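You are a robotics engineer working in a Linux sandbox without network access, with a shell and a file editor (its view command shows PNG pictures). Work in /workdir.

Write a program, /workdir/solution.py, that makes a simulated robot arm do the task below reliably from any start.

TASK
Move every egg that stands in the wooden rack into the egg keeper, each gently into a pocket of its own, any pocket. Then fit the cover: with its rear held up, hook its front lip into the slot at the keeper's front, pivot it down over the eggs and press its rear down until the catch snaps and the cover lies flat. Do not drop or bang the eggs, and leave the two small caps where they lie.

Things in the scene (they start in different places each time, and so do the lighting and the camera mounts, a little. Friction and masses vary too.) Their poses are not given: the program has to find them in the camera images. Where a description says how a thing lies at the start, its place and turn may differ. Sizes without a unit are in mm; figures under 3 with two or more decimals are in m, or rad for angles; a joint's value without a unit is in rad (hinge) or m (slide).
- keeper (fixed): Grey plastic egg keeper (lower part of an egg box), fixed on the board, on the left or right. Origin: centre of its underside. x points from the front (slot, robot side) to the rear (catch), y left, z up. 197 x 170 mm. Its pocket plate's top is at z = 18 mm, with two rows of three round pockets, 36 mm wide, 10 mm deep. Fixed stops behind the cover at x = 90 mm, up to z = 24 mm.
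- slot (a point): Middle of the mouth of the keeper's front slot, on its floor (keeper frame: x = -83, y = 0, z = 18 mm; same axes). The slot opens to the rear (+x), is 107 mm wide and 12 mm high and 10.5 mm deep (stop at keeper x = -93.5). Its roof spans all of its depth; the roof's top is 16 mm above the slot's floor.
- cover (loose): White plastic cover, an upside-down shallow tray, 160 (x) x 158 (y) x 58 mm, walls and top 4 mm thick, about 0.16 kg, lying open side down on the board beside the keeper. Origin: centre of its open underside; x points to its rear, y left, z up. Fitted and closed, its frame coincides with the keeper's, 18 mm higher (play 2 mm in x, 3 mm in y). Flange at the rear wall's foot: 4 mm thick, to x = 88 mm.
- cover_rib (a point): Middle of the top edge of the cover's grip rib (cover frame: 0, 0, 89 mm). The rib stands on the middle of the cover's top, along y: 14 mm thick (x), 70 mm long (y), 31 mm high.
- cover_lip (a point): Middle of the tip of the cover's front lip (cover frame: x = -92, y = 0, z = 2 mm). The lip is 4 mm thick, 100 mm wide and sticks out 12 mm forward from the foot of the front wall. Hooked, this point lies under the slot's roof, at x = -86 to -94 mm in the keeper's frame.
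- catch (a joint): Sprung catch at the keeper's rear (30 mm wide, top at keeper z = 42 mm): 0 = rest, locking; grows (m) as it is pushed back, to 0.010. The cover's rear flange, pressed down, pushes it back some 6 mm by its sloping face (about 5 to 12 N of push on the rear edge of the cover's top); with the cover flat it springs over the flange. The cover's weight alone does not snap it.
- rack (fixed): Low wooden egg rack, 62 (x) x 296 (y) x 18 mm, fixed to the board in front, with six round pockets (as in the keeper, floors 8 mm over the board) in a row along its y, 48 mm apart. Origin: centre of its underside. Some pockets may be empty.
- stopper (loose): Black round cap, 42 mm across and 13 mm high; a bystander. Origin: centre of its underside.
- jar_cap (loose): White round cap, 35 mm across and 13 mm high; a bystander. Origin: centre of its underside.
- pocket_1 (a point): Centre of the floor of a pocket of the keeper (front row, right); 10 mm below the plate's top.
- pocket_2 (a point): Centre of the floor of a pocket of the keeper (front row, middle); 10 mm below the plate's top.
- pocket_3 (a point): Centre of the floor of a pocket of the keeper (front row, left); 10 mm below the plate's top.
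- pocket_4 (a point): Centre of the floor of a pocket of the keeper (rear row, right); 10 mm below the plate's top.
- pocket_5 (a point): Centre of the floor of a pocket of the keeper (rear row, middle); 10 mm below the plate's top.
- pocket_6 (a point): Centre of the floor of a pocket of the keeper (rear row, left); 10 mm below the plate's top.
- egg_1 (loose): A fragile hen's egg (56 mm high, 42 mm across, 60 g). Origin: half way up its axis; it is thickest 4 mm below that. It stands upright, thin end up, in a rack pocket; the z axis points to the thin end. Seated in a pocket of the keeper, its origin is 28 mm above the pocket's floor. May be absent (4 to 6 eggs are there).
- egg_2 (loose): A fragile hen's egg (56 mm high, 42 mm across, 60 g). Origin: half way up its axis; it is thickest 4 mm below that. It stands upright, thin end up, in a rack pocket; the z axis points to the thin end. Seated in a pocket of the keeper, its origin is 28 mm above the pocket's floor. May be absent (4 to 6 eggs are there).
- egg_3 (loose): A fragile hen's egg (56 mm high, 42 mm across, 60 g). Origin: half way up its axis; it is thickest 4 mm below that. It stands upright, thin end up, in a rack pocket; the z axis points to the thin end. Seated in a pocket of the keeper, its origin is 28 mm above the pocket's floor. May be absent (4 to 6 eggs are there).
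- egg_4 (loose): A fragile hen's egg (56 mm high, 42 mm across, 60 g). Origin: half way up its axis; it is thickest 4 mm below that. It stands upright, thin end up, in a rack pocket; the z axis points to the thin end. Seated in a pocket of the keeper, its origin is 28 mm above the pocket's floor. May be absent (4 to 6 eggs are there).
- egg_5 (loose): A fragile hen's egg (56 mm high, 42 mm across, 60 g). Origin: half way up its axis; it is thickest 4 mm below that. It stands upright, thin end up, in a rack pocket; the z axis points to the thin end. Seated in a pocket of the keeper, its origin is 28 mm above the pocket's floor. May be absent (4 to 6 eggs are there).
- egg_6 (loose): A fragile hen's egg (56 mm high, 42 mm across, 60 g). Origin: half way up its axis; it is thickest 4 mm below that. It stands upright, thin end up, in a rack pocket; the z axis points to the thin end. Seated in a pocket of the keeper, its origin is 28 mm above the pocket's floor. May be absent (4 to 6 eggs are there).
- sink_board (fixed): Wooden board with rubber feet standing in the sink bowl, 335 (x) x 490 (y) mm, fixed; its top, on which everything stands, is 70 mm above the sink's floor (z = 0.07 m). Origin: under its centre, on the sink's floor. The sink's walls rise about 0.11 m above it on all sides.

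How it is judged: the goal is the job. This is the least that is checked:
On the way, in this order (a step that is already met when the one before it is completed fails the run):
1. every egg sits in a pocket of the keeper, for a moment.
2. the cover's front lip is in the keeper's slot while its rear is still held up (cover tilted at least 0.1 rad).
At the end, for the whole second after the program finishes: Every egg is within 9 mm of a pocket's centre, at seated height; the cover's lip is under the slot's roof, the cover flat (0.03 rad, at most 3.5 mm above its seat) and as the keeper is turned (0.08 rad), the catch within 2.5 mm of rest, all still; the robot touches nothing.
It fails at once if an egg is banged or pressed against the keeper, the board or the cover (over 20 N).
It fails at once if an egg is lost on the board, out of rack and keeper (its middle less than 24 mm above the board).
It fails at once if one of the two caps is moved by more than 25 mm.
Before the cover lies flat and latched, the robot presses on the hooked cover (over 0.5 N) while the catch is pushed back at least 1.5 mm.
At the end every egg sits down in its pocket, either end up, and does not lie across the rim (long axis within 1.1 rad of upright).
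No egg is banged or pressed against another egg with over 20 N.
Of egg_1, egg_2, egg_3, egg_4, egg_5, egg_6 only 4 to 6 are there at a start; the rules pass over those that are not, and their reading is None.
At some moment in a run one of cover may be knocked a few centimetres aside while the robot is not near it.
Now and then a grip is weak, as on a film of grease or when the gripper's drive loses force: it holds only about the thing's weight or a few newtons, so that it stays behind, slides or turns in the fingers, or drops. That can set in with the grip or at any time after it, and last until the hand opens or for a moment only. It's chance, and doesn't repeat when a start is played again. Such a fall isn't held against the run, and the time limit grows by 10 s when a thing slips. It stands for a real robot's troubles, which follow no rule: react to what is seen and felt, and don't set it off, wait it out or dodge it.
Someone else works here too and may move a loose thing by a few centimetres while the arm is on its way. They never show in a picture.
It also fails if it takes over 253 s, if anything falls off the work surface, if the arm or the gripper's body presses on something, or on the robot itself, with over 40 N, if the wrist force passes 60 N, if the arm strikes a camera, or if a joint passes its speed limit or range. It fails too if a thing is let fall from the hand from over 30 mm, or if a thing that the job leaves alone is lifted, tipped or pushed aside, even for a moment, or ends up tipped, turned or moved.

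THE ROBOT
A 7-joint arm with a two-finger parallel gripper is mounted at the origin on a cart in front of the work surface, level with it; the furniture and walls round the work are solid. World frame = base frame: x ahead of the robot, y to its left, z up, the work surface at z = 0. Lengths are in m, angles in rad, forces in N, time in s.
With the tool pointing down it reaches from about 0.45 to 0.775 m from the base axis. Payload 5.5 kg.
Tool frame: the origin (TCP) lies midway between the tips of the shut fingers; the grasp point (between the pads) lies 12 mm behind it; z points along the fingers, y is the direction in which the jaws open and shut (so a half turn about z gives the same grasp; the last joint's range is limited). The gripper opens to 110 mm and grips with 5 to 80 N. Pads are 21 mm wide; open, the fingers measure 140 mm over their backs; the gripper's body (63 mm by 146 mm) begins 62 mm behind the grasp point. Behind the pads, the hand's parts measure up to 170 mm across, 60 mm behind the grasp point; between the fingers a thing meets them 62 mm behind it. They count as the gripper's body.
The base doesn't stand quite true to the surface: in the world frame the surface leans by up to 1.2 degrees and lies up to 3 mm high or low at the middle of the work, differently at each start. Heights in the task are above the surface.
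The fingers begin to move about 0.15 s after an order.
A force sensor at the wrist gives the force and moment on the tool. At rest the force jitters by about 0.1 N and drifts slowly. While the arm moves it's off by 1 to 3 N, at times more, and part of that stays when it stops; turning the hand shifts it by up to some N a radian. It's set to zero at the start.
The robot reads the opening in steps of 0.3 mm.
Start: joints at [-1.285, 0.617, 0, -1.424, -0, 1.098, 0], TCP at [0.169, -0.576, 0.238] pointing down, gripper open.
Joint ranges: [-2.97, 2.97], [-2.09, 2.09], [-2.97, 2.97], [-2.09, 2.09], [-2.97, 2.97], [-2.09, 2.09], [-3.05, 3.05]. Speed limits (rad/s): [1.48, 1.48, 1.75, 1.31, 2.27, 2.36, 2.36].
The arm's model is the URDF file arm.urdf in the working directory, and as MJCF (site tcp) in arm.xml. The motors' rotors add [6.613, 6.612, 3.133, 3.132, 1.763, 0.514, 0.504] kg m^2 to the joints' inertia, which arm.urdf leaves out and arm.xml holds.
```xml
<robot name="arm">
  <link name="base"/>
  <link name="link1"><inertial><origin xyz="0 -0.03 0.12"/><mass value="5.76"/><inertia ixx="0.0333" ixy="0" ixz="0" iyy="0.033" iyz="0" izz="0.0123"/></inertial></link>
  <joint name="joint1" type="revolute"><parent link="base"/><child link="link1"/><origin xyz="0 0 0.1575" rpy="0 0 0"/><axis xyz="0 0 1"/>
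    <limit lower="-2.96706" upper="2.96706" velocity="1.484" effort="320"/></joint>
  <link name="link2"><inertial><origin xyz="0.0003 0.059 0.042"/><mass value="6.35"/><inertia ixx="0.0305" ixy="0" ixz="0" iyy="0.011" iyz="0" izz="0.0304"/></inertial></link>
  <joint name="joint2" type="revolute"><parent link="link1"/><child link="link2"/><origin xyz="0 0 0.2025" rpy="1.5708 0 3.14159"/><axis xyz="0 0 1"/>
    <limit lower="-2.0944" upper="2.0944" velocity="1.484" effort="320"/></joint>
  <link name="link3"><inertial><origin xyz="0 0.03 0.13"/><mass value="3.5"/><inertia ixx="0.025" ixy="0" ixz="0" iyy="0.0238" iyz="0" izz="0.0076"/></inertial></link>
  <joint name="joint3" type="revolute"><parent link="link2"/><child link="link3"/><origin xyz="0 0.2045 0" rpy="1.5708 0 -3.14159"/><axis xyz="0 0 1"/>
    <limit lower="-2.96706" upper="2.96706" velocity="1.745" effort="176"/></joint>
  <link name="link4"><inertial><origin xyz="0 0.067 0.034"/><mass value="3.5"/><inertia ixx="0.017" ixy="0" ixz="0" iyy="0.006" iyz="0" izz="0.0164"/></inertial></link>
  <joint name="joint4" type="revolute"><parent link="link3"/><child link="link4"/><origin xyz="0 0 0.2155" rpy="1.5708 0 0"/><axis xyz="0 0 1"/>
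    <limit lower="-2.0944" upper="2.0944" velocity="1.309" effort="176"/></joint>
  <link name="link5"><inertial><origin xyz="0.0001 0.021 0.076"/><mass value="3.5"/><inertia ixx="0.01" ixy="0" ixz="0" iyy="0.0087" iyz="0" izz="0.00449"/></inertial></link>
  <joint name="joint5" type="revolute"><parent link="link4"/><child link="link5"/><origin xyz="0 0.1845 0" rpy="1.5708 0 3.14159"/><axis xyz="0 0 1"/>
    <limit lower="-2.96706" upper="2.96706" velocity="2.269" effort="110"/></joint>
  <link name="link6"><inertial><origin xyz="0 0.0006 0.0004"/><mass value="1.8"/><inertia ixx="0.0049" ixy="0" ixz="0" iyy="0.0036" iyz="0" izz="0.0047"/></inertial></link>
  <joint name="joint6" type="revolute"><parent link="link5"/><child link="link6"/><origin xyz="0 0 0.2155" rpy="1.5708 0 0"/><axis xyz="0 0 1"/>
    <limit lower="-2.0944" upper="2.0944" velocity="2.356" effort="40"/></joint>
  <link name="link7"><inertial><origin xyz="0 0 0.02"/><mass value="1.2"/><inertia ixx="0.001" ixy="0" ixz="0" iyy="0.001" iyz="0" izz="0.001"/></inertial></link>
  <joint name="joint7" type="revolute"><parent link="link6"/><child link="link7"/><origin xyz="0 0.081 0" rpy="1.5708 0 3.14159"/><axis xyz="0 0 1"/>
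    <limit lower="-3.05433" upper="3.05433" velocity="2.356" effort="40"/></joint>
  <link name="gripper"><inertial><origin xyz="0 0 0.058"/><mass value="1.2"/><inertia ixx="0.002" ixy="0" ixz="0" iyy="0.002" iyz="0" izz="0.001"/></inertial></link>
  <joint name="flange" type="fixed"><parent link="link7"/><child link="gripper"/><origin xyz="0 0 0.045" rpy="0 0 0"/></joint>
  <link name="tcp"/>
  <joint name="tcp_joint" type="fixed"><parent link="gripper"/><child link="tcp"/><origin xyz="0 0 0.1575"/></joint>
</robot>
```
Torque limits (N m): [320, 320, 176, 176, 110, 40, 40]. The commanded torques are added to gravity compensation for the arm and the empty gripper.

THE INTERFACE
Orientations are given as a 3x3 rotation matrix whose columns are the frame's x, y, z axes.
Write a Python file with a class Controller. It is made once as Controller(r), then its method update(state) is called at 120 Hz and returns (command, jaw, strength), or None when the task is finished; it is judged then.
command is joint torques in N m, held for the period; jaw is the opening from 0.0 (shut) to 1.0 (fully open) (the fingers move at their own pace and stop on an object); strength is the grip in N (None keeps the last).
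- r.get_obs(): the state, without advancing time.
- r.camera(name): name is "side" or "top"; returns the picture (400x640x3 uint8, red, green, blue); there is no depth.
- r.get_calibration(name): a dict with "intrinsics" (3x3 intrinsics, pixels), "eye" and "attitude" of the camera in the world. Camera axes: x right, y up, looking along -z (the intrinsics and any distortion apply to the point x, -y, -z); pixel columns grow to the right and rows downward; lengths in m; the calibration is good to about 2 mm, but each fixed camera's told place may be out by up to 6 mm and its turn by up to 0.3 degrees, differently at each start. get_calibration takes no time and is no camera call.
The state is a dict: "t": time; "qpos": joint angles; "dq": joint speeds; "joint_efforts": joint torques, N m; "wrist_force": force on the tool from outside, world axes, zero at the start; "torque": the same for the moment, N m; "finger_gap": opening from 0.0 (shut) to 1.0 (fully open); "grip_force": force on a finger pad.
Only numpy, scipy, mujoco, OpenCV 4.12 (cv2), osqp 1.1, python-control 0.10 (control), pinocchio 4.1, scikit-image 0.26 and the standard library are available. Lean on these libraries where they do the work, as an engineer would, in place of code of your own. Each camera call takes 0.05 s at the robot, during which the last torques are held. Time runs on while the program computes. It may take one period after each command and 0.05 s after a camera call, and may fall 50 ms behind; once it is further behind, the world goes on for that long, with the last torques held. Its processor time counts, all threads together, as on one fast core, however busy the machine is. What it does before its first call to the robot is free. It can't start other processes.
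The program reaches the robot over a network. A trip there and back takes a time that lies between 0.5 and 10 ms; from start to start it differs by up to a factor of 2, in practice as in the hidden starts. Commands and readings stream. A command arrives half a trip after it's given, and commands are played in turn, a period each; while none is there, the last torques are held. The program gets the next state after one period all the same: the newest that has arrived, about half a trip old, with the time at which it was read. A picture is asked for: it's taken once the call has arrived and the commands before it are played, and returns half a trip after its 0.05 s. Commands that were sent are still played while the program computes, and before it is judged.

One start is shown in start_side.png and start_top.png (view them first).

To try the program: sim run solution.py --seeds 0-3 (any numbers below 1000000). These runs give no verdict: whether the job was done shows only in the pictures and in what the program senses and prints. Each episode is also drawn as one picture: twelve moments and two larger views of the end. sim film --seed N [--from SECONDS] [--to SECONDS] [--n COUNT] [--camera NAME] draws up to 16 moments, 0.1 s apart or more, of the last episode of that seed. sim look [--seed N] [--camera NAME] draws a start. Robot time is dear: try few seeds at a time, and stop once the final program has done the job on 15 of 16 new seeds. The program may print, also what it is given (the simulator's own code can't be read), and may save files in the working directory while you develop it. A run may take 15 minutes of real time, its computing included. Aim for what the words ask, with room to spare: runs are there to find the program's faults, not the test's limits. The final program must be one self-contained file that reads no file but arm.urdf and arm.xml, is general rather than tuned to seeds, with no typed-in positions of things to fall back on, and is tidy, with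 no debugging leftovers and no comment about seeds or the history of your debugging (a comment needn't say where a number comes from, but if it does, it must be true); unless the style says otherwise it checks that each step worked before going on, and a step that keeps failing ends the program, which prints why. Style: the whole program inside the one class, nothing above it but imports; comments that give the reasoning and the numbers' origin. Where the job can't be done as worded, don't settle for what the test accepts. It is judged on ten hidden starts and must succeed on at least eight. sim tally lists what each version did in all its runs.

View /workdir/start_side.png

View /workdir/start_top.png

```bash
cd /workdir; ls -la; cat arm.xml; sim --help; nproc; python -V
```

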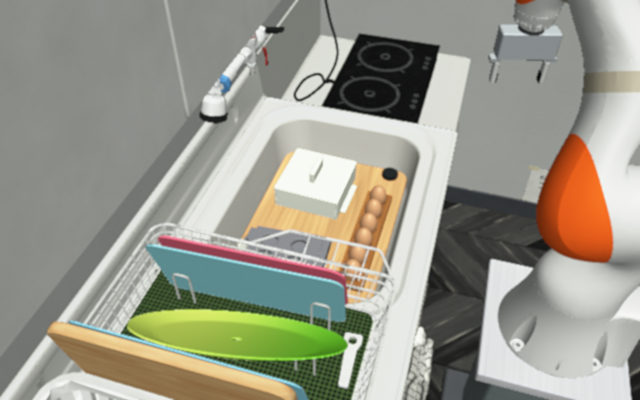

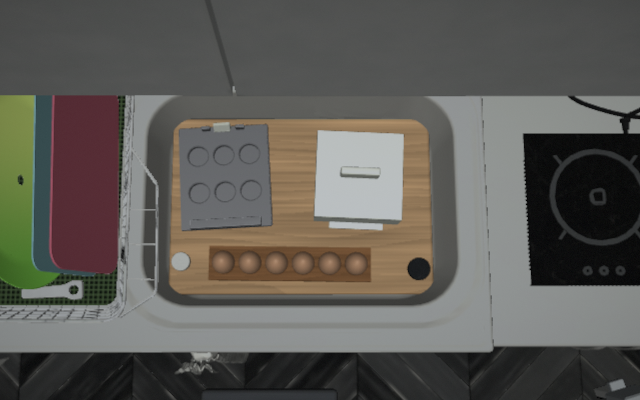

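```text
total 588
drwxr-xr-x  3 agent agent   4096 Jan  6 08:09 .
drwxr-xr-x 23 root  root    4096 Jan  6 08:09 ..
-rw-r--r--  1 agent agent   3287 Jan  1  1970 arm.urdf
-rw-r--r--  1 agent agent   2241 Jan  1  1970 arm.xml
drwxr-xr-x  2 agent agent   4096 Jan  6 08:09 pics
-rw-r--r--  1 agent agent 315166 Jan  1  1970 start_side.png
-rw-r--r--  1 agent agent 265473 Jan  1  1970 start_top.png
<mujoco model="arm">
  <compiler angle="radian" eulerseq="XYZ"/>
  <worldbody>
    <body name="link1" pos="0 0 0.1575" euler="0 0 0">
      <joint name="joint1" axis="0 0 1" range="-2.96706 2.96706" armature="6.61"/>
      <inertial pos="0 -0.03 0.12" mass="5.76" fullinertia="0.0333 0.033 0.0123 0 0 0"/>
      <body name="link2" pos="0 0 0.2025" euler="1.5708 0 3.14159">
        <joint name="joint2" axis="0 0 1" range="-2.0944 2.0944" armature="6.61"/>
        <inertial pos="0.0003 0.059 0.042" mass="6.35" fullinertia="0.0305 0.011 0.0304 0 0 0"/>
        <body name="link3" pos="0 0.2045 0" euler="1.5708 0 -3.14159">
          <joint name="joint3" axis="0 0 1" range="-2.96706 2.96706" armature="3.13"/>
          <inertial pos="0 0.03 0.13" mass="3.5" fullinertia="0.025 0.0238 0.0076 0 0 0"/>
          <body name="link4" pos="0 0 0.2155" euler="1.5708 0 0">
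            <joint name="joint4" axis="0 0 1" range="-2.0944 2.0944" armature="3.13"/>
            <inertial pos="0 0.067 0.034" mass="3.5" fullinertia="0.017 0.006 0.0164 0 0 0"/>
            <body name="link5" pos="0 0.1845 0" euler="1.5708 0 3.14159">
              <joint name="joint5" axis="0 0 1" range="-2.96706 2.96706" armature="1.76"/>
              <inertial pos="0.0001 0.021 0.076" mass="3.5" fullinertia="0.01 0.0087 0.00449 0 0 0"/>
              <body name="link6" pos="0 0 0.2155" euler="1.5708 0 0">
                <joint name="joint6" axis="0 0 1" range="-2.0944 2.0944" armature="0.514"/>
                <inertial pos="0 0.0006 0.0004" mass="1.8" fullinertia="0.0049 0.0036 0.0047 0 0 0"/>
                <body name="link7" pos="0 0.081 0" euler="1.5708 0 3.14159">
                  <joint name="joint7" axis="0 0 1" range="-3.05433 3.05433" armature="0.504"/>
                  <inertial pos="0 0 0.02" mass="1.2" fullinertia="0.001 0.001 0.001 0 0 0"/>
                  <body name="gripper" pos="0 0 0.045" euler="0 0 0">
                    <inertial pos="0 0 0.058" mass="1.2" diaginertia="0.002 0.002 0.001"/>
                    <site name="tcp" pos="0 0 0.1575"/>
                  </body>
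                </body>
              </body>
            </body>
          </body>
        </body>
      </body>
    </body>
  </worldbody>
</mujoco>usage: sim [-h] {run,look,film,tally} ...

positional arguments:
  {run,look,film,tally}

options:
  -h, --help            show this help message and exit
4
Python 3.13.15
```

```bash
cd /workdir; for c in run look film tally; do sim $c --help; done; ls pics; sim tally; for s in 0 1 2 3 4 5; do sim look --seed $s --camera top; done; ls pics
```

```text
usage: sim run [-h] [--seeds SEEDS] [--film] program

positional arguments:
  program

options:
  -h, --help     show this help message and exit
  --seeds SEEDS
  --film
usage: sim look [-h] [--seed SEED] [--camera CAMERA]

options:
  -h, --help       show this help message and exit
  --seed SEED
  --camera CAMERA
usage: sim film [-h] [--seed SEED] [--from START] [--to STOP] [--n N]
                [--camera CAMERA]

options:
  -h, --help       show this help message and exit
  --seed SEED
  --from START
  --to STOP
  --n N
  --camera CAMERA
usage: sim tally [-h] [program]

positional arguments:
  program

options:
  -h, --help  show this help message and exit
no runs yet
picture: /workdir/pics/look_1.png
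picture: /workdir/pics/look_2.png
picture: /workdir/pics/look_3.png
picture: /workdir/pics/look_4.png
picture: /workdir/pics/look_5.png
picture: /workdir/pics/look_6.png
look_1.png
look_2.png
look_3.png
look_4.png
look_5.png
look_6.png
```

```bash
cd /workdir; for s in 6 7 8 9 10 11; do sim look --seed $s --camera top; done; python -c "
import cv2,numpy as np
ims=[cv2.imread(f'pics/look_{i}.png') for i in range(1,13)]
print(ims[0].shape)
c=[cv2.resize(i[70:330,130:490],None,fx=1.5,fy=1.5,interpolation=cv2.INTER_CUBIC) for i in ims]
cv2.imwrite('m.png',np.vstack([np.hstack(c[k:k+3]) for k in (0,3,6,9)]))
"
```

View /workdir/m.png

```text
picture: /workdir/pics/look_7.png
picture: /workdir/pics/look_8.png
picture: /workdir/pics/look_9.png
picture: /workdir/pics/look_10.png
picture: /workdir/pics/look_11.png
picture: /workdir/pics/look_12.png
(400, 640, 3)
```

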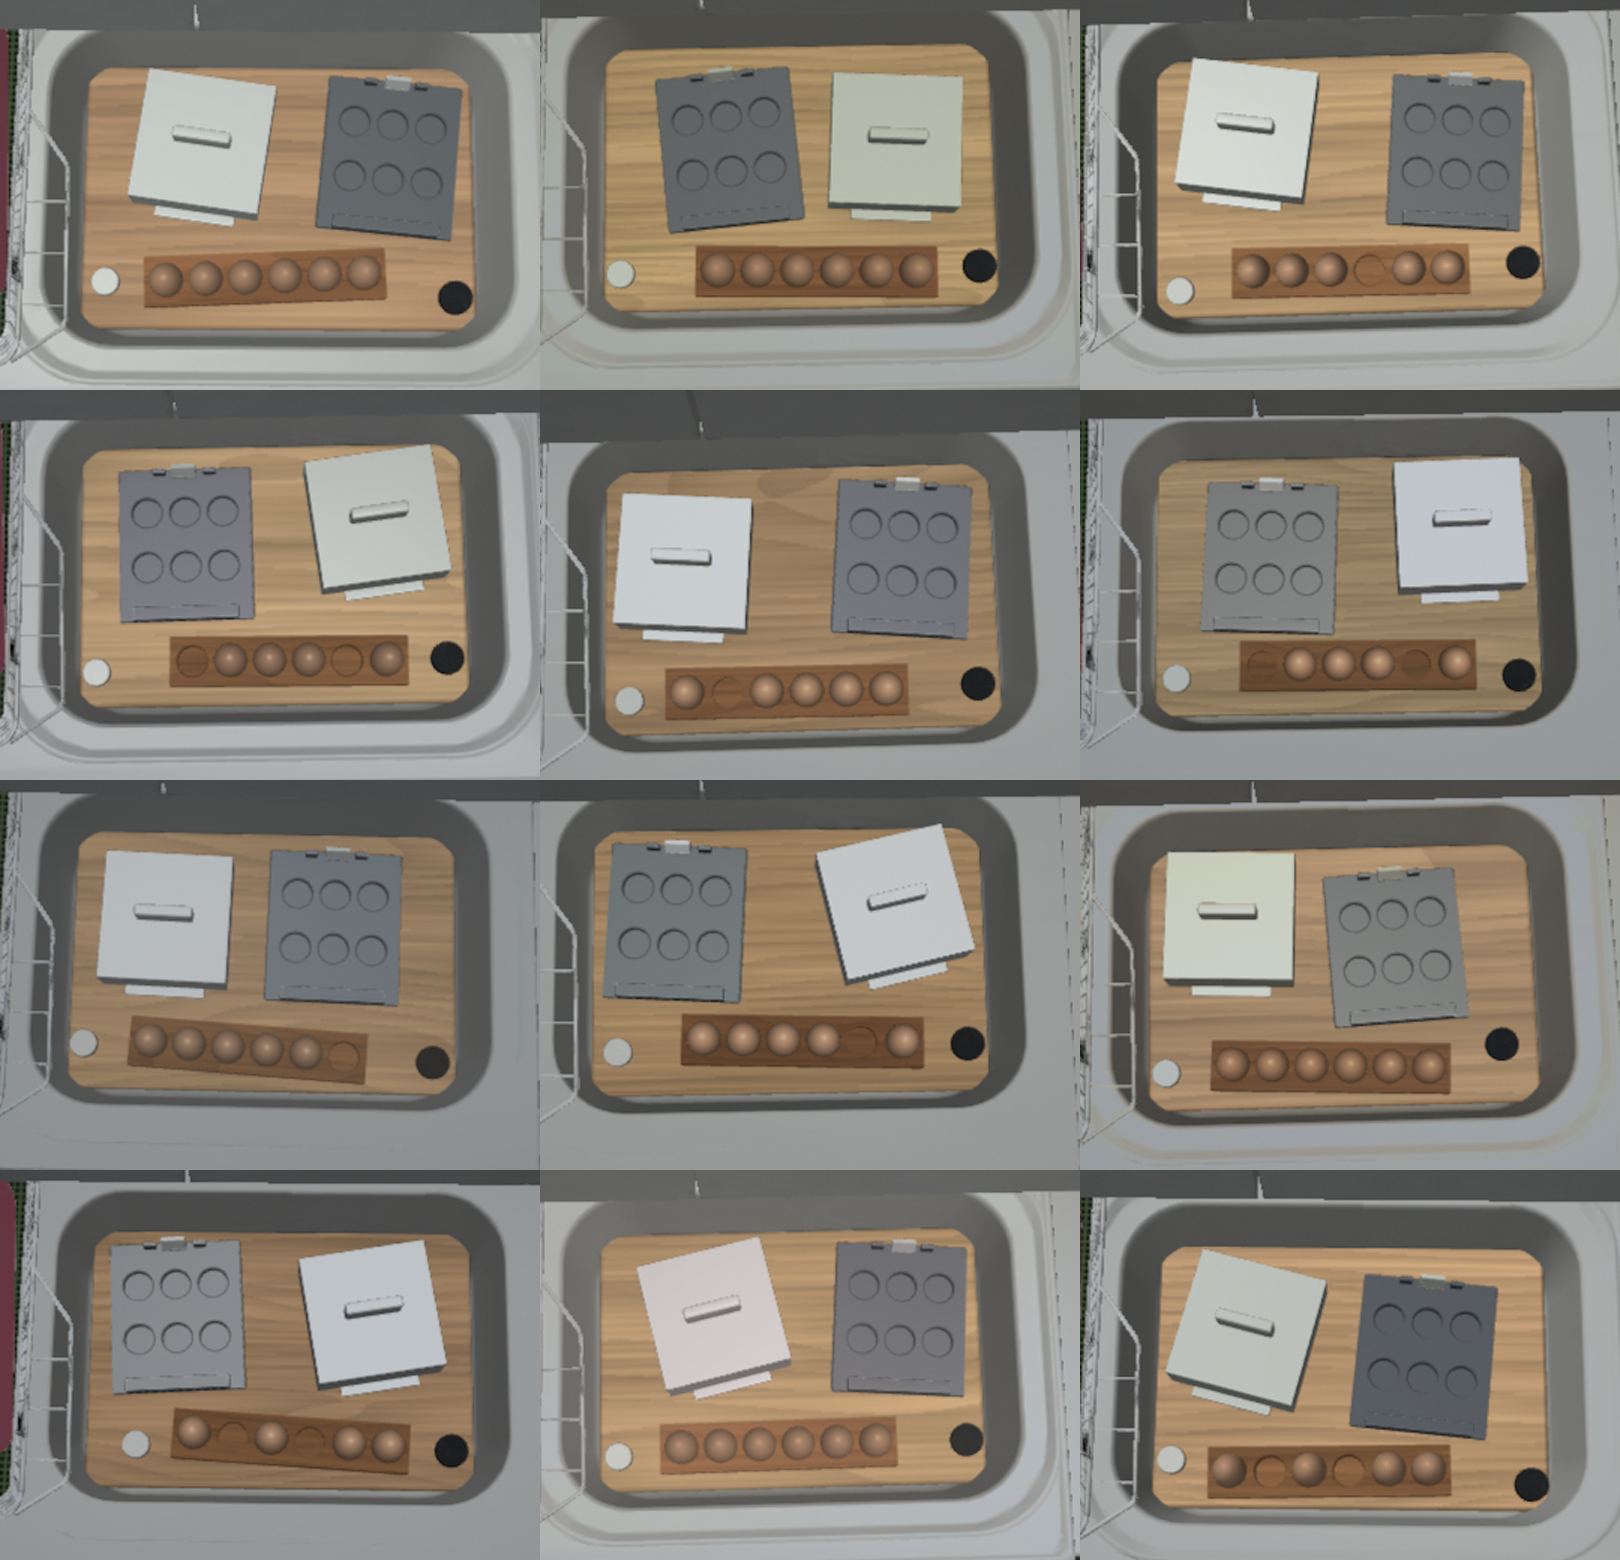

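```bash
cd /workdir; mkdir -p data; cat > grab.py <<'E'
import numpy as np, pickle, glob
class Controller:
    def __init__(s,r):
        s.r=r
        d={n:(r.camera(n),r.get_calibration(n)) for n in('top','side')}
        d['top2']=r.camera('top')
        d['obs']=r.get_obs()
        k=len(glob.glob('data/g*.pkl'))
        import time
        pickle.dump(d,open(f'data/g{time.time_ns()}.pkl','wb'))
        print(d['top'][1],d['side'][1],d['obs'])
    def update(s,st): return None
E
time sim run grab.py --seeds 0-1; ls data pics
```

```text
seed 0: ran (1.47 s)
  peaks (forces smoothed over 0.04 s; joint_speed as a share of its limit): {'wrist_N': 0.47, 'joint_speed': 0.01}
  printed:
    {'intrinsics': array([[722.66987781,   0.        , 306.14923305],
           [  0.        , 722.66987781, 202.83033747],
           [  0.        ,   0.        ,   1.        ]]), 'eye': array([ 0.32358549, -0.08048465,  1.41419329]), 'attitude': array([[ 0.00259967,  0.98539557, -0.170261  ],
           [-0.99995775,  0.00106036, -0.00913119],
           [-0.0088173 ,  0.17027754,  0.98535669]])} {'intrinsics': array([[566.11494287,   0.        , 323.88226934],
           [  0.        , 566.11494287, 202.2422707 ],
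           [  0.        ,   0.        ,   1.        ]]), 'eye': array([0.2737276 , 0.78975019, 1.07239659]), 'attitude': array([[-0.96474273,  0.18137043, -0.19072557],
           [-0.26293982, -0.6960575 ,  0.66810673],
           [-0.01158116,  0.69470046,  0.71920592]])} {'t': 0.1667, 'qpos': array([-1.28498315e+00,  6.17897947e-01, -2.31702969e-05, -1.42483986e+00,
            1.47705988e-05,  1.09828487e+00,  3.07022152e-06]), 'dq': array([ 0.00233962,  0.00099694, -0.00360845, -0.00160629, -0.00063306,
           -0.00078737, -0.0006973 ]), 'joint_efforts': array([-1.54662348e-01, -5.98459980e+01, -5.64685913e-01,  2.48764477e+01,
           -6.43731237e-01, -3.96527086e-02,  3.66601485e-03]), 'wrist_force': array([0.11805438, 0.03868917, 0.08964804]), 'torque': array([-0.00720874, -0.00069081,  0.00721282]), 'grip_force': 0.0, 'finger_gap': 0.9996380090497737}
seed 1: ran (1.46 s)
  peaks (forces smoothed over 0.04 s; joint_speed as a share of its limit): {'wrist_N': 0.45, 'joint_speed': 0.01}
  printed:
    {'intrinsics': array([[722.66987781,   0.        , 306.14923305],
           [  0.        , 722.66987781, 202.83033747],
           [  0.        ,   0.        ,   1.        ]]), 'eye': array([ 0.34619662, -0.07389102,  1.41005657]), 'attitude': array([[-0.01903738,  0.99133827, -0.1299462 ],
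           [-0.99980449, -0.01818103,  0.00777325],
           [ 0.00534337,  0.13006878,  0.99149058]])} {'intrinsics': array([[566.11494287,   0.        , 323.88226934],
           [  0.        , 566.11494287, 202.2422707 ],
           [  0.        ,   0.        ,   1.        ]]), 'eye': array([0.30890801, 0.80781378, 1.08586138]), 'attitude': array([[-0.96973932,  0.18404975, -0.16040991],
           [-0.24386756, -0.69904208,  0.67221186],
           [ 0.01158715,  0.69098905,  0.72277235]])} {'t': 0.1583, 'qpos': array([-1.28499446e+00,  6.17852914e-01, -3.29871848e-05, -1.42476554e+00,
            4.90154942e-05,  1.09832613e+00, -1.17014460e-05]), 'dq': array([-2.86068146e-05,  1.24583314e-03,  1.39019340e-03,  1.35946294e-04,
           -1.71579577e-03,  5.52828061e-04,  1.49754247e-04]), 'joint_efforts': array([ 9.98167985e-01, -6.00888448e+01,  2.54947108e-03,  2.47642343e+01,
           -5.80836675e-01, -1.16011514e-02, -1.34450051e-03]), 'wrist_force': array([ 0.00830482,  0.16224433, -0.05195699]), 'torque': array([ 0.00335874, -0.00732432, -0.00127939]), 'grip_force': 0.0, 'finger_gap': 0.9996380090497737}
2 run
data:
g1799223051289842293.pkl
g1799223051326317579.pkl

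pics:
look_1.png
look_10.png
look_11.png
look_12.png
look_2.png
look_3.png
look_4.png
look_5.png
look_6.png
look_7.png
look_8.png
look_9.png

real	0m4.407s
user	0m0.023s
sys	0m0.010s
```

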